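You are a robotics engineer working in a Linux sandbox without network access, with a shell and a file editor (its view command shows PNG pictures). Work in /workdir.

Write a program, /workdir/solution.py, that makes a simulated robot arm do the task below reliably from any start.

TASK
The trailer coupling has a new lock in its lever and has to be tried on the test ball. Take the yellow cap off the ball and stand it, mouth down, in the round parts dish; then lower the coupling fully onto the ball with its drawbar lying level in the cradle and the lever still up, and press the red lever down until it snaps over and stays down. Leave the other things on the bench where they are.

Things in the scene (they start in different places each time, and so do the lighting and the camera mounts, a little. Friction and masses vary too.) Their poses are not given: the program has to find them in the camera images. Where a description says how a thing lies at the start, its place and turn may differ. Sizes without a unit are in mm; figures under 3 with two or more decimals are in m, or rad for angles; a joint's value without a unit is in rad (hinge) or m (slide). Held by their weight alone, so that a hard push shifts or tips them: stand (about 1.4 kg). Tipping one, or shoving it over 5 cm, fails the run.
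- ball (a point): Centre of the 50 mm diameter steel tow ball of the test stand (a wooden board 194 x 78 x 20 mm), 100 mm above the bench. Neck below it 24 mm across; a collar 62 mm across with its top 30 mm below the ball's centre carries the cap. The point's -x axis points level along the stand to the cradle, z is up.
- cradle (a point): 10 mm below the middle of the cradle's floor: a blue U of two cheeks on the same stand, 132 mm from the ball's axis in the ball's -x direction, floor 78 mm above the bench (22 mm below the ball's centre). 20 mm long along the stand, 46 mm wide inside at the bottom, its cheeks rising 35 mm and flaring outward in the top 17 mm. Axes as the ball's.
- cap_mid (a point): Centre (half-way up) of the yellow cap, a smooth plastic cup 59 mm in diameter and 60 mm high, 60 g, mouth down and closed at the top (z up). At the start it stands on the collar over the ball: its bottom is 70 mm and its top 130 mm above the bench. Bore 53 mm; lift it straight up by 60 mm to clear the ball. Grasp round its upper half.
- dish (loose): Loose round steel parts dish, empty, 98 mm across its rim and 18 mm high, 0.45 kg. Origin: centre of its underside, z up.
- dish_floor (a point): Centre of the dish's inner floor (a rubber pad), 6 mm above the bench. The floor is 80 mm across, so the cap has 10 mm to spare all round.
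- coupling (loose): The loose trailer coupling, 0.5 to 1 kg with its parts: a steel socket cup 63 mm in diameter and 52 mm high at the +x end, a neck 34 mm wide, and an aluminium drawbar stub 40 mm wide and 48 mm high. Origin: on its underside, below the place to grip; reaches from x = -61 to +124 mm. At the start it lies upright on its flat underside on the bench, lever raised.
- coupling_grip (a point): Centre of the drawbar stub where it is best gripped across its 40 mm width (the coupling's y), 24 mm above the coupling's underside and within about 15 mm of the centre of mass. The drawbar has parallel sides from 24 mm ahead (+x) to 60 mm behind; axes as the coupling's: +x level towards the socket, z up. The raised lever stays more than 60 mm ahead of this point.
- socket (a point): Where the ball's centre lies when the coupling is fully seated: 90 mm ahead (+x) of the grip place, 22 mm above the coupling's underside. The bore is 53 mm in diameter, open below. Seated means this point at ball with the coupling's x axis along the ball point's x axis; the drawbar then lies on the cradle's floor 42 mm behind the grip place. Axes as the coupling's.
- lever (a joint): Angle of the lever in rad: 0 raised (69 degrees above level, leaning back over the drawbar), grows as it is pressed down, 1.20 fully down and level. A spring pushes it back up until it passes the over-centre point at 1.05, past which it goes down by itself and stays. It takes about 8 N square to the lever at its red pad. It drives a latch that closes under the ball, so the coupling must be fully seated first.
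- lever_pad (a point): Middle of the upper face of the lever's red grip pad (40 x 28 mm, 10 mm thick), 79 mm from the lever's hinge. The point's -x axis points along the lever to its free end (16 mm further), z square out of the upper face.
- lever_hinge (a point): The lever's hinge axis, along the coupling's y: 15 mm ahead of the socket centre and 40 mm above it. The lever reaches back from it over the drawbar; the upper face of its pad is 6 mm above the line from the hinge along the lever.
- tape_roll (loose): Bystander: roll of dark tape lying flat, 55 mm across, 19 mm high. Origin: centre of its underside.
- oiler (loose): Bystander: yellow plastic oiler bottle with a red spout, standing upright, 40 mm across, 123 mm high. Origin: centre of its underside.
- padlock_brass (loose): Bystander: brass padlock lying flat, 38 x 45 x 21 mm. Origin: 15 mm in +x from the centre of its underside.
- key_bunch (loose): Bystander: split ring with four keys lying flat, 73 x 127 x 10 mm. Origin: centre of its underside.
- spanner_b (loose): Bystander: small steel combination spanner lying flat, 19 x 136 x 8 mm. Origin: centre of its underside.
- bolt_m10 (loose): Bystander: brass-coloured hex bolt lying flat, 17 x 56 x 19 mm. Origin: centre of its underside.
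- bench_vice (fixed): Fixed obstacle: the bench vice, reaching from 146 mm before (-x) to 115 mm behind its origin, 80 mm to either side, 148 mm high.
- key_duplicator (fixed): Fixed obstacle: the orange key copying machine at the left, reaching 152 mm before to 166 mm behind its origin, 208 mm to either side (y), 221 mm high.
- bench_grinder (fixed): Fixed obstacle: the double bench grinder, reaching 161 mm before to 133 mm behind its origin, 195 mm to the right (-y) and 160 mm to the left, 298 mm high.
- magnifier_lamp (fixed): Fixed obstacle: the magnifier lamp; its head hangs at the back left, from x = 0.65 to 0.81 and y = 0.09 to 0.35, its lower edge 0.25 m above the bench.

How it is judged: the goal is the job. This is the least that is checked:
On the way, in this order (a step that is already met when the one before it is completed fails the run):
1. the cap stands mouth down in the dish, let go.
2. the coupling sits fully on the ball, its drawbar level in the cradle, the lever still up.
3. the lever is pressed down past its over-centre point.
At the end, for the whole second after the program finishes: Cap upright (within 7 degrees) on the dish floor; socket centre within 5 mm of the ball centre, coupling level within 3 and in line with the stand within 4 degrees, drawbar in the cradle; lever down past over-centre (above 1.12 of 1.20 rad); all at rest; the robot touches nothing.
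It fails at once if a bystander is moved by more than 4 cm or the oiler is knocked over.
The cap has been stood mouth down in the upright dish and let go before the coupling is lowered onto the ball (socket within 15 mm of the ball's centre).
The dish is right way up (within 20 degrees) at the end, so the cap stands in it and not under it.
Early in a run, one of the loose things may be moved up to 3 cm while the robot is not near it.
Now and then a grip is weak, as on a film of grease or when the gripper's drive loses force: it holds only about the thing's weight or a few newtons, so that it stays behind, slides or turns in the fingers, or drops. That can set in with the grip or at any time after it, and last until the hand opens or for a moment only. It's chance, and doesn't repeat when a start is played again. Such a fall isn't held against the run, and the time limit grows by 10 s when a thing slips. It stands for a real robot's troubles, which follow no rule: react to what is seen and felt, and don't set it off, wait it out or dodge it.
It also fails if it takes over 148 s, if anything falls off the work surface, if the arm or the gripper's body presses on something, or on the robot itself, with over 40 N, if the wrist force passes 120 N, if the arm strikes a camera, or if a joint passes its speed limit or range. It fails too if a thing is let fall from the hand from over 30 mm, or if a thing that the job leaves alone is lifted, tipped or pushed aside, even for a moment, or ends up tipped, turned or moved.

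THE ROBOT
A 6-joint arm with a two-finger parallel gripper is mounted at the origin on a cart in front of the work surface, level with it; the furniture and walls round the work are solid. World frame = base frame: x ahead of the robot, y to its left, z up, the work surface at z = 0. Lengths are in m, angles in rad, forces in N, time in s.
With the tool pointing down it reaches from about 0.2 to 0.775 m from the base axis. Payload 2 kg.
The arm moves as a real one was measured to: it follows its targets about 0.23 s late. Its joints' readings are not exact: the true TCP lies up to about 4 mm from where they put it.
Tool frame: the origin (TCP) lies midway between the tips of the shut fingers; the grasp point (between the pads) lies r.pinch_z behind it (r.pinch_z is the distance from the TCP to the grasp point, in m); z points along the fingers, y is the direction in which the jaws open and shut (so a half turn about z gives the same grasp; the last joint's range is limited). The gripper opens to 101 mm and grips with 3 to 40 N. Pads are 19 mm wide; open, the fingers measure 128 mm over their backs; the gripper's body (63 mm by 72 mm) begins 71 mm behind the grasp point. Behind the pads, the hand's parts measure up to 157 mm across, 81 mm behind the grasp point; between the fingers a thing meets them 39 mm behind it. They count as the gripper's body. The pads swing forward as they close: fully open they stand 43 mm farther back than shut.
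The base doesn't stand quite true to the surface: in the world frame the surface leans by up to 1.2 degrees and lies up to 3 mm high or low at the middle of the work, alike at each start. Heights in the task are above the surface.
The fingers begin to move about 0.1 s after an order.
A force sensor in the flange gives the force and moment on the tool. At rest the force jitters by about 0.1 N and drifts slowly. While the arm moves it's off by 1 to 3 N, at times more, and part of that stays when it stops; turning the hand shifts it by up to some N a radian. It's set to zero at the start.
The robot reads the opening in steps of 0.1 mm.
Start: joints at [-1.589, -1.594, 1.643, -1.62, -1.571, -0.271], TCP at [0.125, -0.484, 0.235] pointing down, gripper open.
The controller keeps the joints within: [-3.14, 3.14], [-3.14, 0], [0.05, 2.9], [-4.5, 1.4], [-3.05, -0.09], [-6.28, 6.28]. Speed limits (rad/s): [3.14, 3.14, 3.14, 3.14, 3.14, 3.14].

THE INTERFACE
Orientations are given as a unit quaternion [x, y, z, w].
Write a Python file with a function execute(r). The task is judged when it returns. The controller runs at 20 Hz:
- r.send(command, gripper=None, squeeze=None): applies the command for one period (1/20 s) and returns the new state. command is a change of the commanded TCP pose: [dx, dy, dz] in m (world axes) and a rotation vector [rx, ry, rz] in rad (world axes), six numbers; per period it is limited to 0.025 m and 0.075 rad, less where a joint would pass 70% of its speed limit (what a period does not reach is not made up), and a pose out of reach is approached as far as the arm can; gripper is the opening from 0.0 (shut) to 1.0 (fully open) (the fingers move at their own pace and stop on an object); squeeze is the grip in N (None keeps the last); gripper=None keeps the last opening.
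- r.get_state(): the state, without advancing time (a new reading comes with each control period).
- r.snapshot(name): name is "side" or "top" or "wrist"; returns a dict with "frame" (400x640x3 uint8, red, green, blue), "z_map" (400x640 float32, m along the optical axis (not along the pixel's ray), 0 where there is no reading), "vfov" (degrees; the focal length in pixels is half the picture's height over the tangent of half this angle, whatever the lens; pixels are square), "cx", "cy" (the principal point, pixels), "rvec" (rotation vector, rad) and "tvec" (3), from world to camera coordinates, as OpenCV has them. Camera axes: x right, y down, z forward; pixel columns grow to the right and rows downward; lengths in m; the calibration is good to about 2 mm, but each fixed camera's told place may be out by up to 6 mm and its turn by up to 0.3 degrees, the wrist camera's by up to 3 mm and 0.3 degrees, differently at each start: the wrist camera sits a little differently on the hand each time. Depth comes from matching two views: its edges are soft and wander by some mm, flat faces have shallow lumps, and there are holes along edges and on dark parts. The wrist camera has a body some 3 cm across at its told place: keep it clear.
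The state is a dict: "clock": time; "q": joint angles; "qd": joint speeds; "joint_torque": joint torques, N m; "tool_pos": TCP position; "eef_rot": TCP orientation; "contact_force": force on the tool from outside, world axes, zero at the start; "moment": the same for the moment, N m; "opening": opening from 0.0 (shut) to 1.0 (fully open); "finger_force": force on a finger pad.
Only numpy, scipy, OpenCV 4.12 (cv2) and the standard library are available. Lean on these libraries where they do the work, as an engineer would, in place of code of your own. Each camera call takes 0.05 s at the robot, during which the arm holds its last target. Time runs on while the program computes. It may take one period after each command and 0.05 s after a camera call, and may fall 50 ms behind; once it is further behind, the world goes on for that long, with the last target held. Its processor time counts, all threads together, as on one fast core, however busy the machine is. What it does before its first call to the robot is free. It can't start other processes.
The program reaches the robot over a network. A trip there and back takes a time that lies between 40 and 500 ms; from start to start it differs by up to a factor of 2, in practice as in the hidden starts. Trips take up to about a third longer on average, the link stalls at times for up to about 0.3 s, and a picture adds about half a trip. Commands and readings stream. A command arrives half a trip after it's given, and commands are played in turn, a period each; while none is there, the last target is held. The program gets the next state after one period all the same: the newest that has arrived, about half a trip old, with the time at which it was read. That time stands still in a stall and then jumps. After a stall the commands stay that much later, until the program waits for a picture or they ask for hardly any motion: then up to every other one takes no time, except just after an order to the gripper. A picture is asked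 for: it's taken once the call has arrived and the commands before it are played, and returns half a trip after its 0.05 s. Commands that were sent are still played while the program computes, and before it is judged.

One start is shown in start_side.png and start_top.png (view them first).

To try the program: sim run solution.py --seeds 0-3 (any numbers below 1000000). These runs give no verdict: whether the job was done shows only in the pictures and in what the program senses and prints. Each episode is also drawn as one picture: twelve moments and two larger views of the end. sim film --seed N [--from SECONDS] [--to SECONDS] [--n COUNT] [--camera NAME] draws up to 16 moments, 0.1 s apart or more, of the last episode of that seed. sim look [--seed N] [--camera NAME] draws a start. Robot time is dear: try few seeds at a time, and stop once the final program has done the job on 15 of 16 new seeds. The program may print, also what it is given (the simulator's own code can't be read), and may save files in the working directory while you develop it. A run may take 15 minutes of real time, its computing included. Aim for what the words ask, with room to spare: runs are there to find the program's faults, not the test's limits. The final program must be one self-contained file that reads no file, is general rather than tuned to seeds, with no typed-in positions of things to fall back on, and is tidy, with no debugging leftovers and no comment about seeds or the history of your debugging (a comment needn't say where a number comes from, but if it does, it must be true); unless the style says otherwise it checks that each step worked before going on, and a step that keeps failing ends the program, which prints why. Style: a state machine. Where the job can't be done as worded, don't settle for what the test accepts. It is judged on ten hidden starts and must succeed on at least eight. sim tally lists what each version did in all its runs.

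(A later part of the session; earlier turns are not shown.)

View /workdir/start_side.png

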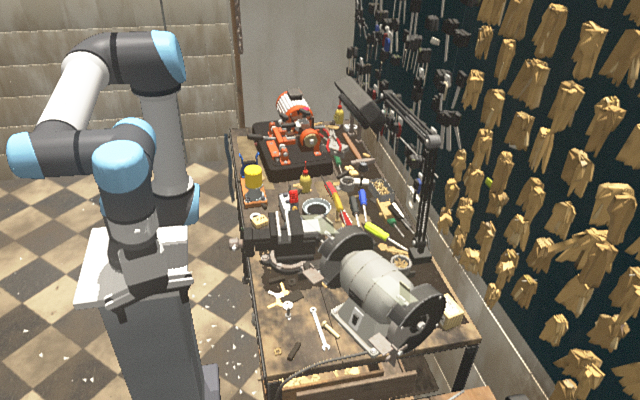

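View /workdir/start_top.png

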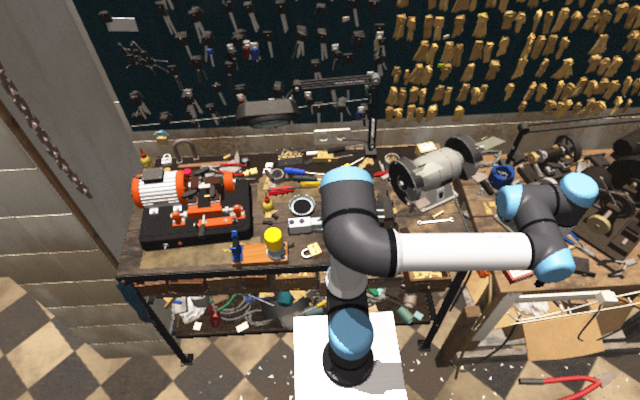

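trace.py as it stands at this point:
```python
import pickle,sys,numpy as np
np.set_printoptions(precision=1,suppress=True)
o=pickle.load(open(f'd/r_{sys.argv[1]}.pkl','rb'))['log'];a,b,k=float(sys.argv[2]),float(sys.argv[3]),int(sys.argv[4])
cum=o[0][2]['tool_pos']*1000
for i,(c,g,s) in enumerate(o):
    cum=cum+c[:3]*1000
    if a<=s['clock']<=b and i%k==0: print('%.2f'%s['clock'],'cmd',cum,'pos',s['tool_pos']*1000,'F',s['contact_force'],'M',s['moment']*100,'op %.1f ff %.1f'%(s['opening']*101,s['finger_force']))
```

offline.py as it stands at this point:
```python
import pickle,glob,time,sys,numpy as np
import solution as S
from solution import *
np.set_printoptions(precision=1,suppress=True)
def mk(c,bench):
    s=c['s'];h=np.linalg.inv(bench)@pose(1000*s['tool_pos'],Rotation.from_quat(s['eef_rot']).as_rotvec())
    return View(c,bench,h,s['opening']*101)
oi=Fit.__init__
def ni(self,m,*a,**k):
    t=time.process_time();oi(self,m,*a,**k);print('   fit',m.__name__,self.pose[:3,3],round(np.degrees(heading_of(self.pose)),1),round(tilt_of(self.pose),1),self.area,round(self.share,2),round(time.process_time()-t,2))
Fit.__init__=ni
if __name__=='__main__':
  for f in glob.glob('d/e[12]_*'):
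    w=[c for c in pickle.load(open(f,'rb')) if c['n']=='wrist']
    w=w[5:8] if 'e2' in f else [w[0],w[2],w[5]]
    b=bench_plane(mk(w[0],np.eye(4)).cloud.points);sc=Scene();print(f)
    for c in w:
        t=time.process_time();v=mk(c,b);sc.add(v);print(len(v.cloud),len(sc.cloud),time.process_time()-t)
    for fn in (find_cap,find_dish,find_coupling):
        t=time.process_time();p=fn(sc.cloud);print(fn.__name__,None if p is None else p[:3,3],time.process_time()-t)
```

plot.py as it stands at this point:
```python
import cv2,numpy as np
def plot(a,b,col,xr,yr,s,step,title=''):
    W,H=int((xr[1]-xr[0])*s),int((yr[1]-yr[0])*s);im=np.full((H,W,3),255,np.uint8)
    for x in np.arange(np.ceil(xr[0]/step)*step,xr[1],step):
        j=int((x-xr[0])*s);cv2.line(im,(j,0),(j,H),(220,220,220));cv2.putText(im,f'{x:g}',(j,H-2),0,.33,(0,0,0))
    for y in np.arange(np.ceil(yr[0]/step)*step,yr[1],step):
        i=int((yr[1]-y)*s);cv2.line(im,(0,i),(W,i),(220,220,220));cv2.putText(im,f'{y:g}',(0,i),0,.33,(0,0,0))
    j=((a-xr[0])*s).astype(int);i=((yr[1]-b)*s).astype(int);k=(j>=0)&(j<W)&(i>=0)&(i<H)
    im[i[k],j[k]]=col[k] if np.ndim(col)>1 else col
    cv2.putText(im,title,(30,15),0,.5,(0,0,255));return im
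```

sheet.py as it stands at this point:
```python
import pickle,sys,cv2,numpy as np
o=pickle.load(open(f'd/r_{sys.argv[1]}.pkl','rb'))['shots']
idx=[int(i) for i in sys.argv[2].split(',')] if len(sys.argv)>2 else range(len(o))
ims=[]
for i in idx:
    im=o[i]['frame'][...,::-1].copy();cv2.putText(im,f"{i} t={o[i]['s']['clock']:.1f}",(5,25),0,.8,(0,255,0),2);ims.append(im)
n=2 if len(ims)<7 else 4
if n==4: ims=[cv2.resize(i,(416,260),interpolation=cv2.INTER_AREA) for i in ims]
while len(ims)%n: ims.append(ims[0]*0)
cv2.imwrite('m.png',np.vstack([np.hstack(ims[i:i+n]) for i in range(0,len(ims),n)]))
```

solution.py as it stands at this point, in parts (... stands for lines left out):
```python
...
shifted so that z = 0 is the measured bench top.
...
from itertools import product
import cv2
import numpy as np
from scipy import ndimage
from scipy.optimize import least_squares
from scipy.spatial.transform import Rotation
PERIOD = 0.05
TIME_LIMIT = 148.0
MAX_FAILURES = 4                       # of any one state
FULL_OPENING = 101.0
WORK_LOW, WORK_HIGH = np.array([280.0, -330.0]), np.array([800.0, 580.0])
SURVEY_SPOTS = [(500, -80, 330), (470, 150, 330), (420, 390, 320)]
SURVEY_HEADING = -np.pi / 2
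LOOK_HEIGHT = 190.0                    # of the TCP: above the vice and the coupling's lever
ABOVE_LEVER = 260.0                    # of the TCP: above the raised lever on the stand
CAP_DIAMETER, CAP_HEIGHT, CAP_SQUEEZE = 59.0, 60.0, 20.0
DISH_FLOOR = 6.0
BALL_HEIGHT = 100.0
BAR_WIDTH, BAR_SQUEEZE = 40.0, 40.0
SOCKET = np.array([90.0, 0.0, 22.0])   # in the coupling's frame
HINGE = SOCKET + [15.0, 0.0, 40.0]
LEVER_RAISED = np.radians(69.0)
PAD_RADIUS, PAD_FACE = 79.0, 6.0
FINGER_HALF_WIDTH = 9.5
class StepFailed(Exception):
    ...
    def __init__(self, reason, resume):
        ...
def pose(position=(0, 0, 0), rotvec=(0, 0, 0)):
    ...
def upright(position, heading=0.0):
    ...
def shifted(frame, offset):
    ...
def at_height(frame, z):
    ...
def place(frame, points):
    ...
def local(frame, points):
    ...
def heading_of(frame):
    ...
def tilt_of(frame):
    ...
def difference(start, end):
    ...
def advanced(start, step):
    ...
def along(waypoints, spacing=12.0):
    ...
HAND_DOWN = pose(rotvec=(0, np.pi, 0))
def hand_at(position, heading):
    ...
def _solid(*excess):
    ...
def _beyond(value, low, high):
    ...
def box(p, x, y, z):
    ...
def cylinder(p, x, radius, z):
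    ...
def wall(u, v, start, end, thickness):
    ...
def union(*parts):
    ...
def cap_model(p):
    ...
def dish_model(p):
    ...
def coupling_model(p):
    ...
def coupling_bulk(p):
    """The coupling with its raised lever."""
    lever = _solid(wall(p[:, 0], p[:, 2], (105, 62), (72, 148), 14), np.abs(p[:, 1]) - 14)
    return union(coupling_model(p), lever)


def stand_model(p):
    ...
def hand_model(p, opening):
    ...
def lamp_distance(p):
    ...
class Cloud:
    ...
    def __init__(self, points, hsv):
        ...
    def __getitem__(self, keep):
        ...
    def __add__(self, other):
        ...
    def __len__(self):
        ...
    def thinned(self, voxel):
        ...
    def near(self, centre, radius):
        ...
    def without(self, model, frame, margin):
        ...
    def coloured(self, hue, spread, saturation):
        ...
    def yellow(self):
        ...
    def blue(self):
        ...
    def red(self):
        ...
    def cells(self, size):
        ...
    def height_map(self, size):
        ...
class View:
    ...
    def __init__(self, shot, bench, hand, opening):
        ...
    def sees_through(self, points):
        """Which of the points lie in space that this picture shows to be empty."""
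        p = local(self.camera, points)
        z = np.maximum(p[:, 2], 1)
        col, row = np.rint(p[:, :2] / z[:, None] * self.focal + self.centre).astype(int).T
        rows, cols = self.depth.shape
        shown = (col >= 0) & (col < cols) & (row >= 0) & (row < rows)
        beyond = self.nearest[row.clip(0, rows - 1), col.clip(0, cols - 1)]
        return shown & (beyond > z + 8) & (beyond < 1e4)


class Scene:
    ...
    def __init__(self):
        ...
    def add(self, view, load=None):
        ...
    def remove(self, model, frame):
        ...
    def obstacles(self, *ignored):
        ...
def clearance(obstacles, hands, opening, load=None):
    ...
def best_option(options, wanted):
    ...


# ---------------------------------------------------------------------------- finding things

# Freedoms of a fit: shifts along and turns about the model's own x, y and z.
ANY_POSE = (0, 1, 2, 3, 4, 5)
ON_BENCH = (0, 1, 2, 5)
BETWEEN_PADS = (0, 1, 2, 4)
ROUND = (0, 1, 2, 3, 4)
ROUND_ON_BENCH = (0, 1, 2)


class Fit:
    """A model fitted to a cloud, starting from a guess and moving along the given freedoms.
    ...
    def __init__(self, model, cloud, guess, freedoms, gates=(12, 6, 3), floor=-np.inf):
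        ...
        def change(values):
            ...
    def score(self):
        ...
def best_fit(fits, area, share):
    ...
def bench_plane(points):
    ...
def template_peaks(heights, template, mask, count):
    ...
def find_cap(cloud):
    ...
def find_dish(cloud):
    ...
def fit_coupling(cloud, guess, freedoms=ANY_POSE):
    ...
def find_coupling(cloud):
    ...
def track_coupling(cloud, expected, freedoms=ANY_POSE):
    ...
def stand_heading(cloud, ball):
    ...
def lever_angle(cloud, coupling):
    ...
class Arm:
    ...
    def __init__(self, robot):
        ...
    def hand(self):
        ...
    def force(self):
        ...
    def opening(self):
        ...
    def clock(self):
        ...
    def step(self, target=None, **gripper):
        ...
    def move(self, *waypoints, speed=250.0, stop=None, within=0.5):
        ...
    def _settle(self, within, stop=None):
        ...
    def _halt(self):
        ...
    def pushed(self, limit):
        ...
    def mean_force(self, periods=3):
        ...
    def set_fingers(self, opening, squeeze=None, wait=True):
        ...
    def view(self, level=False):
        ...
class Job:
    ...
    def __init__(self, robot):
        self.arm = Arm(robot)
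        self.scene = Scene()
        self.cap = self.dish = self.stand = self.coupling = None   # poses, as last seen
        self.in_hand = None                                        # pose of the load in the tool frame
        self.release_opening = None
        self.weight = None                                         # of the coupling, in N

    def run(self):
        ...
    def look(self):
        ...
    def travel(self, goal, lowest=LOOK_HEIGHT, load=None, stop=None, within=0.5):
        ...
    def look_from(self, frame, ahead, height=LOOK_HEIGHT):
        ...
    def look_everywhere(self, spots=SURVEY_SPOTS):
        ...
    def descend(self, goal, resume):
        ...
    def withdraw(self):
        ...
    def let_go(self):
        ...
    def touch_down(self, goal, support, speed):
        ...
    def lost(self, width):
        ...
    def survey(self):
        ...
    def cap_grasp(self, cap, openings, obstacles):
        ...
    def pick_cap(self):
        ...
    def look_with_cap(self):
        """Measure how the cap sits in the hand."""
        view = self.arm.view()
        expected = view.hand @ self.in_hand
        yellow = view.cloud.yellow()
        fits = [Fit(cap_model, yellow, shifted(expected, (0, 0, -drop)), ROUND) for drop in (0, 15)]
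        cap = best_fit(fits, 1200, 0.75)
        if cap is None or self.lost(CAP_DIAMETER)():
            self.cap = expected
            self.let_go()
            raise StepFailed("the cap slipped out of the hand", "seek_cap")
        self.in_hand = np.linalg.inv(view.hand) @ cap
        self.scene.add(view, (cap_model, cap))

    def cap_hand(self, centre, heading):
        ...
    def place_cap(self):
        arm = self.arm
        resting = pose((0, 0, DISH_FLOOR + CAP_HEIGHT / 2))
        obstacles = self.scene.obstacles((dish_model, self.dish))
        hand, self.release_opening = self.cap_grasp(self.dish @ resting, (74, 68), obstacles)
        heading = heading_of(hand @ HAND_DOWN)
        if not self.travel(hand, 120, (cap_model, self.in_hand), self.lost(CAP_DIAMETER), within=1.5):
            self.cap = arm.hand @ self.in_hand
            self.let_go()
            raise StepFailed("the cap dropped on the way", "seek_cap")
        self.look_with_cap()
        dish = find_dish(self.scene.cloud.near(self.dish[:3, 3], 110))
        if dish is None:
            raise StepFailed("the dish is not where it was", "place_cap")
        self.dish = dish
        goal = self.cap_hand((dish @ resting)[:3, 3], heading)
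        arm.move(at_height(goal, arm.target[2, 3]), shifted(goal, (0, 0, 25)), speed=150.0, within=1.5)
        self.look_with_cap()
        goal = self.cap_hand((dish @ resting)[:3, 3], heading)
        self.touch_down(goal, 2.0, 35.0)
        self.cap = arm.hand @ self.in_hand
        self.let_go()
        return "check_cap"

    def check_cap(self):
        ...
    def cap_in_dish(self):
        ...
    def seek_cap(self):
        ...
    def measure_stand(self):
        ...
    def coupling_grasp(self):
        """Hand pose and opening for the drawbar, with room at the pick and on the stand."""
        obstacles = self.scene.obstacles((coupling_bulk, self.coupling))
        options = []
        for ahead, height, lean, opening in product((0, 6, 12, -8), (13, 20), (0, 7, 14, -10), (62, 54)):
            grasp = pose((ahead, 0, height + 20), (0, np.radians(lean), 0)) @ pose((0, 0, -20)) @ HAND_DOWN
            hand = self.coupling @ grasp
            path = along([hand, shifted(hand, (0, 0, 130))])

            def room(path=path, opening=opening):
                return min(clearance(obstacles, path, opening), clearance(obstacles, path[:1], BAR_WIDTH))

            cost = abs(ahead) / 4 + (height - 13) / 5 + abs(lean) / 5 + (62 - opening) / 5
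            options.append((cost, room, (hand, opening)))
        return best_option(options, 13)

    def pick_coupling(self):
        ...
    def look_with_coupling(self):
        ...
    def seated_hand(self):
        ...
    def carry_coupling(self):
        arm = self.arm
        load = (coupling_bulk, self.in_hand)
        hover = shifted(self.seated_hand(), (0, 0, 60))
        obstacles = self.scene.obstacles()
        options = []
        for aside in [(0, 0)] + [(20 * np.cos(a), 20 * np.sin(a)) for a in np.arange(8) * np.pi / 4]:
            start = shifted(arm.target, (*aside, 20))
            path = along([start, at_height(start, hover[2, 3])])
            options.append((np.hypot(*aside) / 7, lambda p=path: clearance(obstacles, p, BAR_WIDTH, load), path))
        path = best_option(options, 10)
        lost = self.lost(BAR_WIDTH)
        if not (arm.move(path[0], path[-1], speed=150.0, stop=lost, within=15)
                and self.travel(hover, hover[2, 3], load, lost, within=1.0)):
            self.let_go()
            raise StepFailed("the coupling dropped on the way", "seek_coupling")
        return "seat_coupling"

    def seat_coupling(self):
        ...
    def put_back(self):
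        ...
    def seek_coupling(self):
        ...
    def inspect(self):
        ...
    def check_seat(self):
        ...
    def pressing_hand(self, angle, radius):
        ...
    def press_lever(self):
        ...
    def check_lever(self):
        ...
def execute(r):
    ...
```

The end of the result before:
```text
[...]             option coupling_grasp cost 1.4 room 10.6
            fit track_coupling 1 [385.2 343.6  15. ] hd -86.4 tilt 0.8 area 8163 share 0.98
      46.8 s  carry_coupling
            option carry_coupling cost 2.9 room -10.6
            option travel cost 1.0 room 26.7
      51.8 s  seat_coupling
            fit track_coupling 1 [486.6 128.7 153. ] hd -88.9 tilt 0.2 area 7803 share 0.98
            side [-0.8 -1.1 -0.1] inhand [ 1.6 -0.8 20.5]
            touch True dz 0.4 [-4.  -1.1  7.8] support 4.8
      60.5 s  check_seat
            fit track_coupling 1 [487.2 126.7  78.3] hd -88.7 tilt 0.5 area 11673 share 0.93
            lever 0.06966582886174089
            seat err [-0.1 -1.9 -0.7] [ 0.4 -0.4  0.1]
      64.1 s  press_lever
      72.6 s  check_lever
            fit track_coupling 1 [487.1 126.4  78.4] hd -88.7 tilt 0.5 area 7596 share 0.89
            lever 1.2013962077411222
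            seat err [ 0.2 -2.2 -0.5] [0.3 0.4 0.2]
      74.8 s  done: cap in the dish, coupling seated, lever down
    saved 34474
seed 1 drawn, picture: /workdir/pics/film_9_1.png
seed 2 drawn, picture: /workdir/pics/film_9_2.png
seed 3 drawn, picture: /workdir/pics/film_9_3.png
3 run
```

```bash
cd /workdir; python3 trace.py 37470 45.5 50 3; python3 trace.py 37470 66 74 5|cut -c1-7,32-100; python3 - <<'E'
from offline import *
from plot import *
D=pickle.load(open('d/r_37470.pkl','rb'));b=D['bench'];w=D['shots']
sc=Scene()
for i in (0,1,2,3,6,7,8): sc.add(mk(w[i],b))
T=fit_coupling(mk(w[8],b).cloud,upright((381,414,0),-1.41)).pose
sc.remove(coupling_bulk,T);p=local(T,sc.obstacles());k=(abs(p[:,1])<110)&(p[:,0]>-140)&(p[:,0]<150);p=p[k];p=p[np.argsort(p[:,2])]
col=cv2.applyColorMap(np.clip(p[:,2]/160*255,0,255).astype(np.uint8)[:,None],cv2.COLORMAP_TURBO)[:,0];m=abs(p[:,1])<35
cv2.imwrite('m.png',cv2.erode(np.hstack([plot(p[:,0],p[:,1],col,(-140,150),(-100,100),2.5,20),plot(p[m,0],p[m,2],col[m],(-140,150),(0,200),2.5,20)]),np.ones((2,2))))
E
```

View /workdir/m.png

View /workdir/pics/film_9_2.png

```text
46.32 cmd [381.3 407.2  35.8] pos [380.8 410.   31.8] F [-2.1  1.  -8.3] M [-51.   -3.7   0.3] op 39.1 ff 39.1
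46.45 cmd [381.1 396.1  49.2] pos [380.8 410.   31.8] F [-2.4  1.2 -8.2] M [-50.5  -5.1   1.3] op 39.1 ff 39.1
46.61 cmd [380.8 390.6  69.4] pos [380.8 410.   31.8] F [-2.4  0.9 -8.4] M [-50.8  -4.8   1. ] op 39.1 ff 39.1
46.76 cmd [380.5 390.7  91.9] pos [380.8 409.5  32.3] F [-2.7  1.6 -8.5] M [-44.4  -4.7   1.2] op 39.1 ff 39.1
46.87 cmd [380.1 390.8 114.4] pos [380.7 407.   34.7] F [-2.5  1.1 -9.2] M [-41.9  -4.2   1.7] op 39.1 ff 39.1
47.05 cmd [379.8 391.  136.9] pos [380.6 397.9  47.7] F [-0.9  0.9 -7.9] M [-59.7  -4.    1.1] op 39.1 ff 39.1
47.19 cmd [379.6 391.  152.6] pos [380.6 393.   64. ] F [-1.9  0.6 -9.4] M [-58.8  -4.8   1.4] op 39.1 ff 39.1
47.33 cmd [379.5 391.1 155.6] pos [380.4 391.3  83.5] F [-2.3  0.4 -9.3] M [-54.3  -5.8   0.3] op 39.1 ff 39.1
47.51 cmd [379.5 391.1 155.6] pos [377.4 388.7 106.1] F [-14.3  -7.1 -52. ] M [-729.   375.7  114.5] op 38.7 ff 49.0
47.66 cmd [379.5 391.1 155.6] pos [376.4 390.5 128.6] F [-24.1  -2.6 -11.9] M [-232.5  730.5  212.3] op 38.7 ff 53.7
47.79 cmd [379.5 391.1 155.6] pos [376.4 390.6 142.8] F [-22.6  -2.5 -11.9] M [-206.1  686.5  192.3] op 38.7 ff 53.7
47.94 cmd [379.4 391.1 165.3] pos [376.3 390.5 150.1] F [-20.   -2.1 -12. ] M [-189.9  634.5  174. ] op 38.7 ff 53.7
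48.11 cmd [379.2 391.2 178.1] pos [376.3 390.5 152.5] F [-18.5  -1.9 -11.7] M [-181.7  604.1  164.7] op 38.7 ff 53.7
48.25 cmd [379.1 391.2 185.6] pos [376.4 390.5 153.1] F [-18.7  -1.8 -12.1] M [-178.   593.6  162. ] op 38.7 ff 53.7
48.33 cmd [379.1 391.2 185.6] pos [376.4 390.4 153.4] F [-18.1  -2.3 -11.7] M [-193.6  585.2  158.1] op 38.7 ff 53.8
48.50 cmd [379.1 391.2 185.6] pos [376.6 390.3 159. ] F [-14.6  -2.1 -11.3] M [-201.9  464.3  123.9] op 38.7 ff 53.6
48.70 cmd [379.1 391.2 185.6] pos [378.9 390.9 173.1] F [-1.9  2.  -9. ] M [-50.3  -2.4   2.1] op 38.7 ff 53.3
48.87 cmd [380.1 389.3 185.7] pos [378.8 391.  181.1] F [-2.5  0.8 -7.9] M [-48.9  -3.4   1.1] op 38.7 ff 53.3
48.99 cmd [389.3 372.4 185.9] pos [378.7 390.9 183.5] F [-2.3  1.6 -8.2] M [-50.   -4.2  -0.1] op 38.7 ff 53.3
49.17 cmd [407.8 338.6 186.4] pos [378.7 390.9 184.5] F [-1.9  1.6 -8.2] M [-51.3  -4.6   3.2] op 38.7 ff 53.3
49.32 cmd [429.4 299.1 186.9] pos [378.7 390.8 184.7] F [-2.3  1.5 -8.7] M [-46.5  -2.4   2.8] op 38.7 ff 53.3
49.44 cmd [451.  259.6 187.5] pos [379.9 388.5 184.8] F [-1.9  1.9 -8.9] M [-31.5   8.3   3.2] op 38.7 ff 53.3
49.59 cmd [472.6 220.1 188. ] pos [387. 376. 185.] F [-1.4  3.1 -7.8] M [-20.8  12.    3.8] op 38.7 ff 53.3
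49.76 cmd [494.1 180.6 188.6] pos [404.1 345.9 185.5] F [-2.1  3.4 -7.4] M [-35.9   3.4   3.1] op 38.7 ff 53.3
49.87 cmd [514.9 142.7 189.1] pos [418.4 320.5 185.9] F [-0.9  1.4 -8.5] M [-44.9   1.2   1.6] op 38.7 ff 53.3
66.07 cos [522.2  37.1 260.7] F [-1.9  1.5 -0.1] M [-0.2  0.9  3.3] op 62.0 
66.34 cos [522.2  37.1 260.7] F [-2.   2.  -0.5] M [-0.8 -0.6  1.8] op 60.8 
66.57 cos [521.9  33.3 260.7] F [-1.3  2.3 -0.5] M [3.  0.3 3.1] op 32.5 ff 
66.84 cos [520.9  19.6 260.8] F [-3.   2.5  0.3] M [-4.5  1.1  2.3] op 0.1 f
67.03 cos [520.5  14.4 260.8] F [-1.8  1.9  0.2] M [-2.9  0.1  2.1] op -0.0 
67.33 cos [520.4  13.  260.8] F [-1.8  1.9 -0.4] M [-0.8  1.4  2.2] op -0.0 
67.59 cos [520.6  12.8 254.9] F [-2.1  1.8  0.5] M [ 1.  -0.1  1.9] op -0.0 
67.84 cos [520.9  12.7 237.6] F [-1.5  1.5  0.3] M [ 0.1 -1.   1.5] op -0.0 
68.09 cos [520.9  12.7 225.9] F [-1.9  1.8  0.7] M [-0.7  0.7  1.2] op -0.0 
68.34 cos [520.9  12.7 224. ] F [-2.   1.2  0.5] M [ 0.6 -0.2  1.3] op -0.0 
68.59 cos [520.9  12.7 223.7] F [-1.9  1.6  0.2] M [ 1.1 -0.1  1.9] op -0.0 
68.83 cos [521.2  15.3 223. ] F [-1.9  1.7  0.2] M [-0.7 -0.7  0.4] op -0.0 
69.07 cos [521.9  21.9 220.9] F [-1.6  1.5  0. ] M [-0.7  0.4 -0.1] op -0.0 
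69.34 cos [522.9  29.9 217.6] F [-3.3 -1.3  5.1] M [-71.7  31.    0.4] op 0.
69.58 cos [523.8  37.2 213.9] F [-3.3 -0.5  7.9] M [-56.1  37.4   1.6] op 0.
69.83 cos [524.8  44.5 209.2] F [-3.4 -0.4  9.9] M [-30.6  42.7   2.7] op 0.
70.09 cos [525.6  51.4 203.5] F [-3.8  1.3 11.2] M [-5.2 42.2  2.6] op 0.0 f
70.33 cos [526.3  57.2 197.4] F [-2.9  2.6 13.2] M [33.7 35.2  2.7] op 0.0 f
70.58 cos [527.   62.7 190.4] F [-3.4  3.4 12.4] M [89.9 26.4  2.3] op 0.0 f
70.83 cos [527.5  67.1 183.1] F [-2.5  5.2 11.5] M [130.9  10.9   2.6] op 0.
71.08 cos [527.9  70.9 174.6] F [-1.6  5.3  7.7] M [130.5  -6.5   2.1] op 0.
71.34 cos [528.1  73.5 165.8] F [-1.8  3.7  4.7] M [ 97.  -19.4   1. ] op 0.
71.59 cos [528.2  74.9 157.2] F [-1.3  2.2  1.2] M [22.8 -9.1  2.1] op -0.0 
71.83 cos [528.2  75.4 151.7] F [-1.9  1.6  0.5] M [0.7 0.1 2.2] op -0.0 ff 
72.07 cos [528.2  75.5 150.6] F [-2.1  1.2  0.4] M [0.  0.1 2.6] op -0.0 ff 
72.30 cos [528.2  75.6 150.5] F [-2.   1.2  1.1] M [ 0.1 -1.   1.6] op -0.0 
72.57 cos [528.1  75.6 152.1] F [-2.1  2.4 -1.1] M [0.6 0.3 1.9] op -0.0 ff 
72.83 cos [528.   75.7 172.4] F [-2.8  1.5 -1.1] M [-0.1  0.9  2.3] op -0.0 
73.04 cos [527.8  75.8 196. ] F [-2.4  1.3 -0.8] M [0.1 0.8 2.1] op -0.0 ff 
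73.33 cos [527.3  76.  229.8] F [-2.9  1.  -0.6] M [0.1 1.9 1.5] op -0.0 ff 
73.56 cos [527.   76.1 252.7] F [-1.6  1.6  0.5] M [2.1 1.4 2.9] op -0.0 ff 
73.84 cos [526.6  76.2 259.8] F [-2.1  1.3  0. ] M [-0.3  0.7  0.4] op -0.0 
   fit coupling_model [381.5 413.9   1. ] -80.7 0.7 10746.0 0.93 0.18
```

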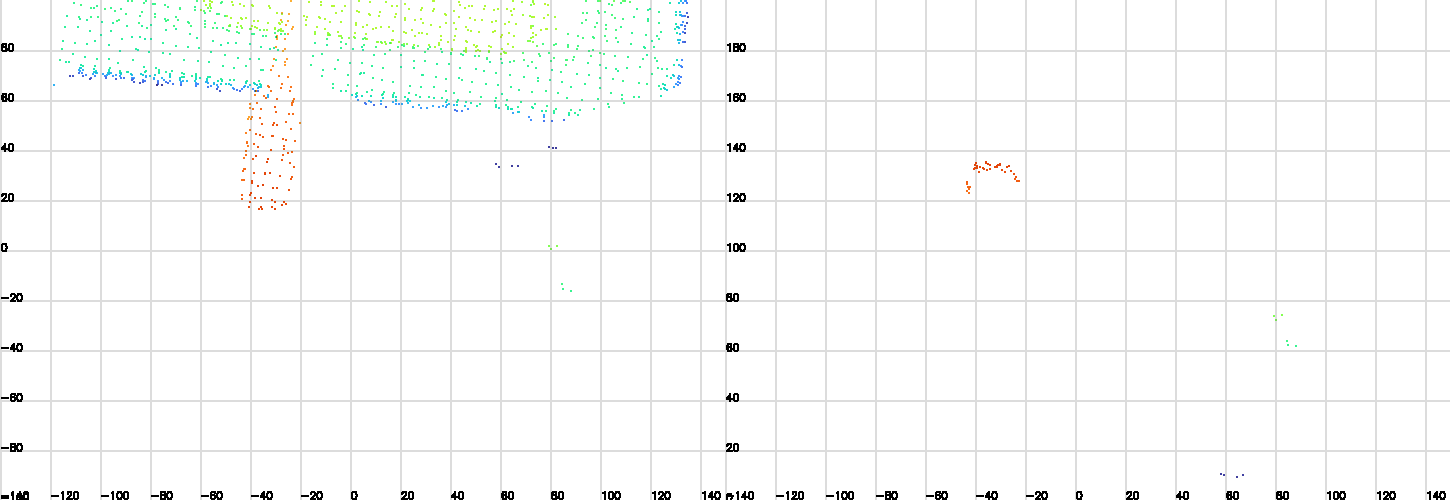

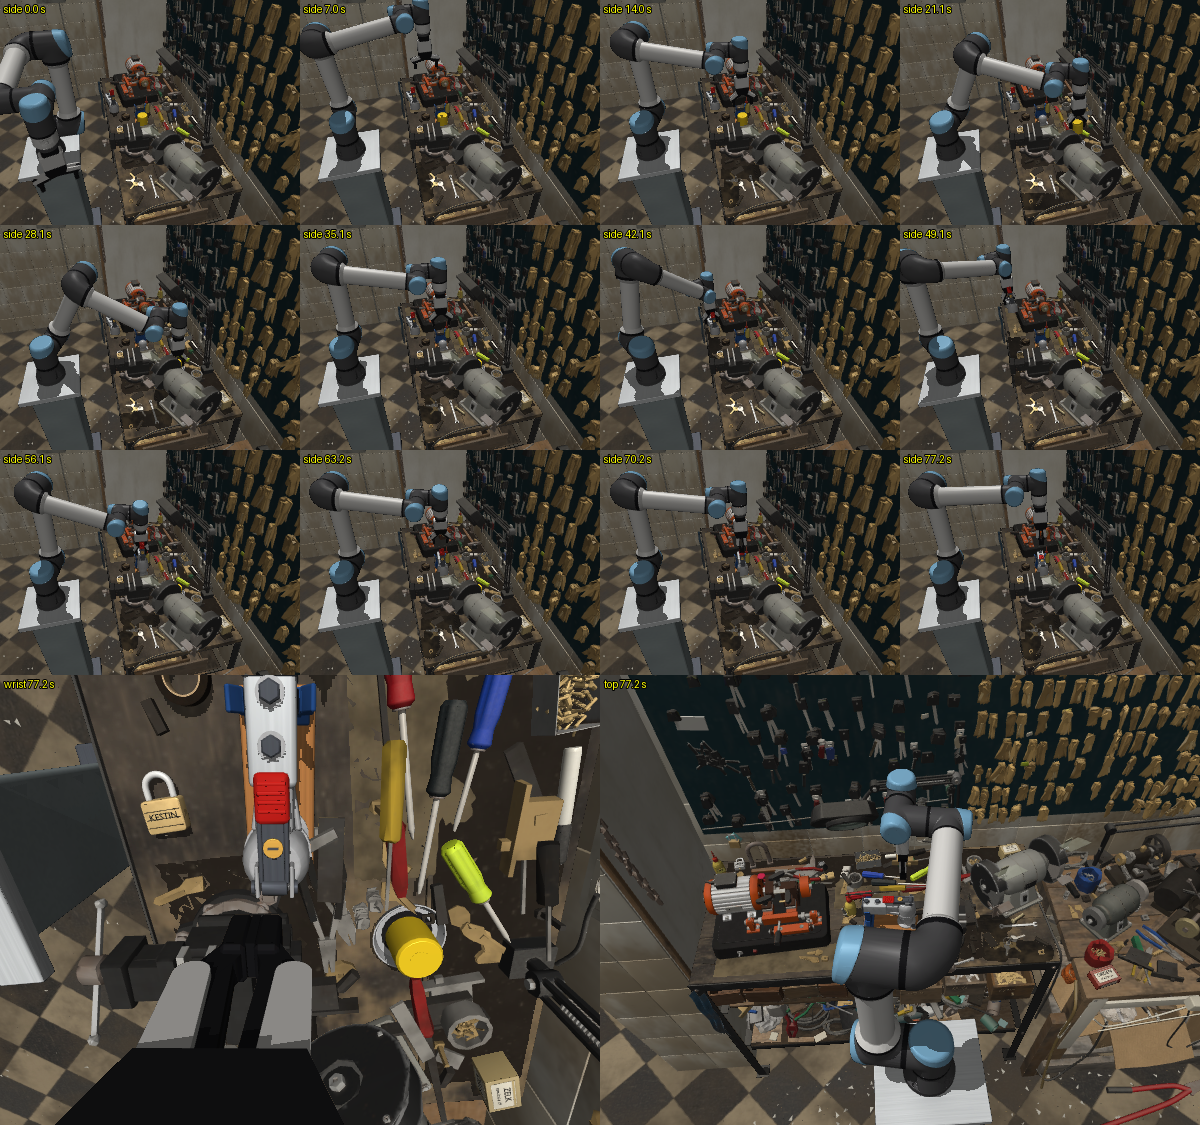

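```bash
cd /workdir; cat > ed.py <<'E'
s=open('solution.py').read()
def rep(a,b):
    global s
    assert s.count(a)>=1,a
    s=s.replace(a,b)
def between(a,b,new):
    global s
    i=s.index(a);j=s.index(b,i);s=s[:i]+new+s[j:]
def save(): open('solution.py','w').write(s)
E
python3 - <<'E'
from ed import *
rep("return union(coupling_model(p), lever)","return union(coupling_model(p), box(p, (60, 114), (-20, 20), (40, 80)), lever)")
rep("with its raised lever.","with its hinge and raised lever.")
rep("BETWEEN_PADS = (0, 1, 2, 4)","BETWEEN_PADS = (0, 2, 4)")
rep("beyond > z + 8","beyond > z + 5")
rep("        self.release_opening = None\n","        self.release_opening = None\n        self.jaw_centre = 0.0                                      # tool y at which the camera sees mid-jaw\n")
rep("        self.scene.add(view, (cap_model, cap))\n","        self.jaw_centre = self.in_hand[1, 3]\n        self.scene.add(view, (cap_model, cap))\n")
rep("options.append((cost, room, (hand, opening)))\n        return best_option(options, 13)","options.append((cost, room, (hand @ pose((0, -self.jaw_centre, 0)), opening)))\n        return best_option(options, 13)")
between("        for aside in [(0, 0)]","        return \"seat_coupling\"",'''        for reach, bearing in [(0, 0), *product((15, 30), np.arange(8) * np.pi / 4)]:
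            start = shifted(arm.target, (reach * np.cos(bearing), reach * np.sin(bearing), 15))
            rise = [start, at_height(start, max(hover[2, 3], start[2, 3]))]
            path = along([arm.target, start, shifted(rise[1], (0, 0, 45))])[1:]
            options.append((reach / 7, lambda p=path: clearance(obstacles, p, BAR_WIDTH, load), rise))
        lost, snagged = self.lost(BAR_WIDTH), arm.pushed(18)
        carried = (arm.move(*best_option(options, 12), speed=(80, 150), stop=lambda: lost() or snagged(), within=15)
                   and self.travel(hover, hover[2, 3], load, lambda: lost() or snagged(), within=1.0))
        if not carried:
            self.look_with_coupling()
            raise StepFailed("the coupling met something on the way", "put_back")
''')
rep('''        self.dish = dish
        goal =''','''        moved = np.linalg.norm(dish[:3, 3] - self.dish[:3, 3])
        self.dish = dish
        if moved > 12:
            return "place_cap"
        goal =''')
save()
E
python3 dev.py; sim run devrun.py --seeds 2 | grep -v "fit find"; sim run devrun.py --seeds 5-10 > o.txt; cat > brief.sh <<'E'
grep -E "^seed .*:|peaks|failed|Gave|done|saved|option|side|touch|Error|error|line|limit" $1 | sed 's/(forces smoothed.*limit)//'
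E
sh brief.sh o.txt
```

```text
seed 2: ran (87.31 s, 2.94 s of it while the program computed)
  peaks (forces smoothed over 0.04 s; joint_speed as a share of its limit): {'wrist_N': 12.43, 'joint_speed': 0.23}
  printed:
       0.0 s  survey
       9.4 s  pick_cap
      18.4 s  place_cap
            fit look_with_cap 2 [ 678.4 -129.8  134.9] hd -0.0 tilt 0.2 area 7785 share 1.00
            fit look_with_cap 2 [ 677.9 -128.2   60. ] hd -0.0 tilt 0.2 area 7884 share 1.00
            side [ 0.4 -0.1 -0.5] inhand [ -0.8   0.7 -14.7]
            touch True dz 0.4 [-2.4  0.4  8.3] support 2.0
      29.4 s  check_cap
      30.1 s  measure_stand
            fit measure_stand 2 [526.6  25.8  99.4] hd -95.5 tilt 0.0 area 18684 share 0.85
      33.1 s  pick_coupling
            fit track_coupling 1 [381.4 414.1   1. ] hd -80.7 tilt 0.7 area 10917 share 0.92
            lever 0.09621029847960583
            option coupling_grasp cost 4.3 room 10.7
            fit track_coupling 1 [381.5 414.3   0.1] hd -80.7 tilt 0.8 area 7857 share 0.97
      46.9 s  pick_coupling failed: the coupling slipped as it was lifted
      46.9 s  pick_coupling
            fit track_coupling 1 [382.  414.2   1. ] hd -80.7 tilt 0.8 area 10611 share 0.93
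            lever 0.09167164712496811
            option coupling_grasp cost 4.3 room 11.0
            fit track_coupling 1 [381.3 414.5  13.9] hd -80.7 tilt 0.9 area 6624 share 0.96
      56.1 s  carry_coupling
            option carry_coupling cost 4.3 room 18.0
            option travel cost 1.0 room 20.8
      62.1 s  seat_coupling
            fit track_coupling 1 [534.7 115.2 151.6] hd -95.5 tilt 0.1 area 7155 share 0.97
            side [ 0.1  0.  -0.2] inhand [ 1.5  0.7 21.9]
            touch True dz -0.6 [-4.2 -3.1  8.1] support 5.4
      72.3 s  check_seat
            fit track_coupling 1 [534.5 114.4  77.3] hd -95.1 tilt 0.6 area 11574 share 0.93
            lever 0.07362982417842767
            seat err [-0.2 -1.2 -0.7] [ 0.4 -0.5  0.4]
      75.7 s  press_lever
      83.6 s  check_lever
            fit track_coupling 1 [534.6 113.7  77.4] hd -95.0 tilt 0.5 area 7281 share 0.88
            lever 1.2022142076039852
            seat err [ 0.1 -1.8 -0.7] [ 0.4 -0.3  0.5]
      85.6 s  done: cap in the dish, coupling seated, lever down
    saved 37470
seed 2 drawn, picture: /workdir/pics/film_10_2.png
1 run
seed 5: stopped at 25.26 s: the arm or the gripper's body pressed on something with over 40 N (arm wrist2 on magnifier_lamp_c0) (25.26 s, 1.55 s of it while the program computed)
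  peaks : {'wrist_N': 19.72, 'joint_speed': 0.38}
            option cap_grasp cost 4.5 room 5.7
            option travel cost 0.0 room 16.4
    saved 33578
seed 6: ran (83.5 s, 2.26 s of it while the program computed)
  peaks : {'wrist_N': 10.83, 'joint_speed': 0.22}
            option travel cost 0.0 room 13.7
            option cap_grasp cost 0.0 room 14.4
            side [ 0.2  0.  -0.4] inhand [  0.6   1.6 -11.6]
            touch True dz -1.6 [-2.1  1.   8.5] support 2.0
            option travel cost 0.0 room 3.2
            option carry_coupling cost 0.0 room 10.8
            option travel cost 1.0 room 20.2
            side [-1.1  1.7  0.5] inhand [ 1.1  1.6 14.2]
            touch True dz -0.3 [-3.6 -1.7 11.8] support 5.8
      81.7 s  done: cap in the dish, coupling seated, lever down
    saved 34933
seed 7: ran (77.17 s, 2.07 s of it while the program computed)
  peaks : {'wrist_N': 11.49, 'joint_speed': 0.45}
            option cap_grasp cost 4.5 room 16.2
            side [ 0.  -0.1  0.2] inhand [  0.9   0.  -12.7]
            touch True dz -2.1 [-0.5 -0.2  2.6] support 2.0
            option carry_coupling cost 2.1 room 15.0
            option travel cost 1.0 room 27.9
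            side [-1.2  1.8  0.3] inhand [ 1.7  0.  14.3]
            touch True dz -0.5 [-2.1 -3.3  9.5] support 5.9
      75.5 s  done: cap in the dish, coupling seated, lever down
    saved 34562
seed 8: ran (68.97 s, 4.12 s of it while the program computed)
  peaks : {'wrist_N': 10.3, 'joint_speed': 0.33}
            option cap_grasp cost 4.5 room 12.5
            option travel cost 0.0 room 12.5
            side [ 0.4 -0.2 -0.1] inhand [  0.9  -0.3 -12.8]
            touch True dz -1.6 [-2.9 -1.2 10.5] support 2.0
      31.8 s  check_cap failed: the cap is not at the dish
      41.3 s  seek_cap failed: the cap was not found
      49.8 s  seek_cap failed: the cap was not found
      58.3 s  seek_cap failed: the cap was not found
      66.9 s  seek_cap failed: the cap was not found
    Gave up in seek_cap: the cap was not found.
    saved 35620
seed 9: ran (78.18 s, 2.16 s of it while the program computed)
  peaks : {'wrist_N': 11.89, 'joint_speed': 0.27}
            option travel cost 5.0 room 20.1
            option cap_grasp cost 1.0 room 18.2
            side [ 0.3 -0.1 -0.5] inhand [  0.2   2.  -13.2]
            touch True dz -1.0 [-0.9  0.4  4. ] support 2.0
            option carry_coupling cost 2.1 room 11.5
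            option travel cost 1.0 room 27.3
            side [-0.3 -0.1  0.2] inhand [ 1.   2.  13.6]
            touch True dz -0.2 [-5.9 -5.3 16.3] support 5.1
      76.5 s  done: cap in the dish, coupling seated, lever down
    saved 36009
seed 10: ran (81.77 s, 2.22 s of it while the program computed)
  peaks : {'wrist_N': 12.46, 'joint_speed': 0.32}
            option cap_grasp cost 3.0 room 20.6
            side [ 0.2 -0.2 -0.3] inhand [  1.1  -1.2 -11.4]
            touch True dz -1.5 [-3.7 -0.3 12.1] support 2.0
            option coupling_grasp cost 1.4 room 16.9
            option carry_coupling cost 2.1 room 12.6
            option travel cost 1.0 room 27.1
            side [-1.6  1.9  0.1] inhand [ 1.1 -1.2 22. ]
            touch True dz -1.0 [-5.2 -2.5 16. ] support 5.5
      80.1 s  done: cap in the dish, coupling seated, lever down
    saved 35712
seed 5 drawn, picture: /workdir/pics/film_16_5.png
seed 6 drawn, picture: /workdir/pics/film_16_6.png
seed 7 drawn, picture: /workdir/pics/film_16_7.png
seed 8 drawn, picture: /workdir/pics/film_16_8.png
seed 9 drawn, picture: /workdir/pics/film_16_9.png
seed 10 drawn, picture: /workdir/pics/film_16_10.png
```

```bash
cd /workdir; sed -n '/^seed 5: /,/saved/p;/^seed 8: /,/saved/p' o.txt | cut -c1-130; python3 trace.py 33578 22 26 4; python3 sheet.py 33578 1,4; cp m.png m2.png; python3 sheet.py 35620 4,5,6,8;  python3 -c "
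import cv2,numpy as np
cv2.imwrite('m.png',np.vstack([cv2.imread('m2.png'),cv2.imread('m.png')]))"
```

View /workdir/m.png

View /workdir/pics/film_16_5.png

```text
seed 5: stopped at 25.26 s: the arm or the gripper's body pressed on something with over 40 N (arm wrist2 on magnifier_lamp_c0) (2
  peaks (forces smoothed over 0.04 s; joint_speed as a share of its limit): {'wrist_N': 19.72, 'joint_speed': 0.38}
  printed:
       0.0 s  survey
            fit find_cap 25 [372.5 218.5 103. ] hd -0.0 tilt 0.5 area 7254 share 0.99
            fit find_dish 3 [598.6 161.1   0.2] hd 0.0 tilt 0.0 area 10944 share 0.91
            fit find_coupling 4 [484.3 190.5   0.1] hd -87.3 tilt 0.6 area 11457 share 0.88
       9.6 s  pick_cap
            fit find_cap 1 [375.5 216.2 103.9] hd 0.1 tilt 4.4 area 5184 share 1.00
      18.2 s  place_cap
            option cap_grasp cost 4.5 room 5.7
            option travel cost 0.0 room 16.4
            fit look_with_cap 2 [597.2 162.5 132. ] hd 90.0 tilt 0.1 area 7371 share 1.00
            fit find_dish 2 [597.7 160.5   0.4] hd 0.0 tilt 0.0 area 13815 share 0.87
            fit look_with_cap 2 [599.1 160.9  71.1] hd 90.1 tilt 30.9 area 5202 share 0.99
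    saved 33578
seed 8: ran (68.97 s, 4.12 s of it while the program computed)
  peaks (forces smoothed over 0.04 s; joint_speed as a share of its limit): {'wrist_N': 10.3, 'joint_speed': 0.33}
  printed:
       0.0 s  survey
            fit find_cap 9 [485.7  59.2 100.2] hd 0.0 tilt 0.5 area 5913 share 0.99
            fit find_dish 3 [602.5 106.7   0.3] hd 0.0 tilt 0.0 area 11016 share 0.87
            fit find_coupling 4 [389.4 268.2   0.8] hd -93.6 tilt 0.8 area 11088 share 0.88
       9.1 s  pick_cap
            fit find_cap 1 [486.5  58.4 100.2] hd 0.0 tilt 0.6 area 4419 share 0.99
      18.0 s  place_cap
            option cap_grasp cost 4.5 room 12.5
            option travel cost 0.0 room 12.5
            fit look_with_cap 2 [601.6 106.6 133. ] hd 90.0 tilt 0.2 area 6930 share 1.00
            fit find_dish 3 [602.7 106.6  -0.5] hd 0.0 tilt 0.0 area 12285 share 0.82
            fit look_with_cap 2 [602.6 106.5  60.1] hd 90.0 tilt 0.1 area 7506 share 1.00
            side [ 0.4 -0.2 -0.1] inhand [  0.9  -0.3 -12.8]
            touch True dz -1.6 [-2.9 -1.2 10.5] support 2.0
      31.1 s  check_cap
            fit find_cap 8 [615.5  99.6  37.7] hd 0.0 tilt 0.1 area 3816 share 0.75
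      31.8 s  check_cap failed: the cap is not at the dish
      31.8 s  seek_cap
            fit find_cap 16 [605.8 231.2  33.1] hd 0.0 tilt 3.5 area 4419 share 0.77
            fit find_dish 3 [ 409.2 -299.    -0.8] hd 0.0 tilt 0.0 area 2916 share 0.70
      41.3 s  seek_cap failed: the cap was not found
      41.3 s  seek_cap
            fit find_cap 16 [605.9 231.   33.7] hd -0.1 tilt 1.8 area 4752 share 0.80
            fit find_dish 3 [ 401.1 -271.9    0.8] hd 0.0 tilt 0.0 area 3105 share 0.68
      49.8 s  seek_cap failed: the cap was not found
      49.8 s  seek_cap
            fit find_cap 16 [605.9 231.1  33.9] hd -0.1 tilt 2.1 area 4680 share 0.77
            fit find_dish 3 [ 402.8 -272.2    0.7] hd 0.0 tilt 0.0 area 3348 share 0.69
      58.3 s  seek_cap failed: the cap was not found
      58.3 s  seek_cap
            fit find_cap 16 [606.  230.9  33.6] hd -0.1 tilt 3.5 area 4662 share 0.77
            fit find_dish 3 [ 402.5 -271.7    0.7] hd 0.0 tilt 0.0 area 3420 share 0.67
      66.9 s  seek_cap failed: the cap was not found
    Gave up in seek_cap: the cap was not found.
    saved 35620
22.19 cmd [598.  159.5  74.4] pos [596.9 161.7 117.2] F [ 2.6 -2.  -0.5] M [-10.9 -14.5   3.8] op 58.1 ff 22.1
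22.38 cmd [598.3 159.3  50.2] pos [597.  161.6 116.7] F [ 2.5 -1.5  0.5] M [-11.9 -15.5   4.7] op 58.1 ff 22.1
22.61 cmd [598.3 159.3  46.7] pos [597.7 160.3 103.4] F [ 2.5 -1.9  0.3] M [-11.3 -14.2   6.4] op 58.1 ff 22.1
22.81 cmd [598.3 159.3  46.7] pos [598.2 159.6  77.9] F [ 3.3 -1.7 -0.4] M [-10.6 -17.3   5. ] op 58.1 ff 22.1
23.01 cmd [598.3 159.3  46.7] pos [597.9 159.   56.8] F [-7.  -4.3 13.4] M [-83.5 299.8  16.3] op 58.1 ff 16.3
23.18 cmd [598.3 159.3  46.7] pos [598.3 159.4  49.7] F [-4.5 -2.6 10.1] M [-19.  172.4  16.3] op 57.5 ff 17.4
24.17 cmd [598.3 159.3  46.7] pos [598.  159.4  47.2] F [-7.1 -3.2 11.9] M [-30.9 259.7  20.5] op 57.2 ff 17.3
24.37 cmd [597.  159.2  43.4] pos [598.  159.4  47.2] F [-7.  -3.7 11.7] M [-30.3 260.6  19.9] op 57.2 ff 17.3
24.56 cmd [594.4 159.1  36.9] pos [598.  159.4  47.2] F [-7.1 -3.5 11.7] M [-30.2 260.2  21.6] op 57.2 ff 17.3
24.77 cmd [591.8 159.   30.4] pos [598.  159.4  47.1] F [-6.9 -3.5 11.7] M [-32.2 259.9  20.8] op 57.2 ff 17.3
24.98 cmd [589.2 158.8  23.9] pos [596.6 159.4  44.2] F [-8.9 -3.  11.7] M [-31.  332.8  30. ] op 57.1 ff 17.5
```

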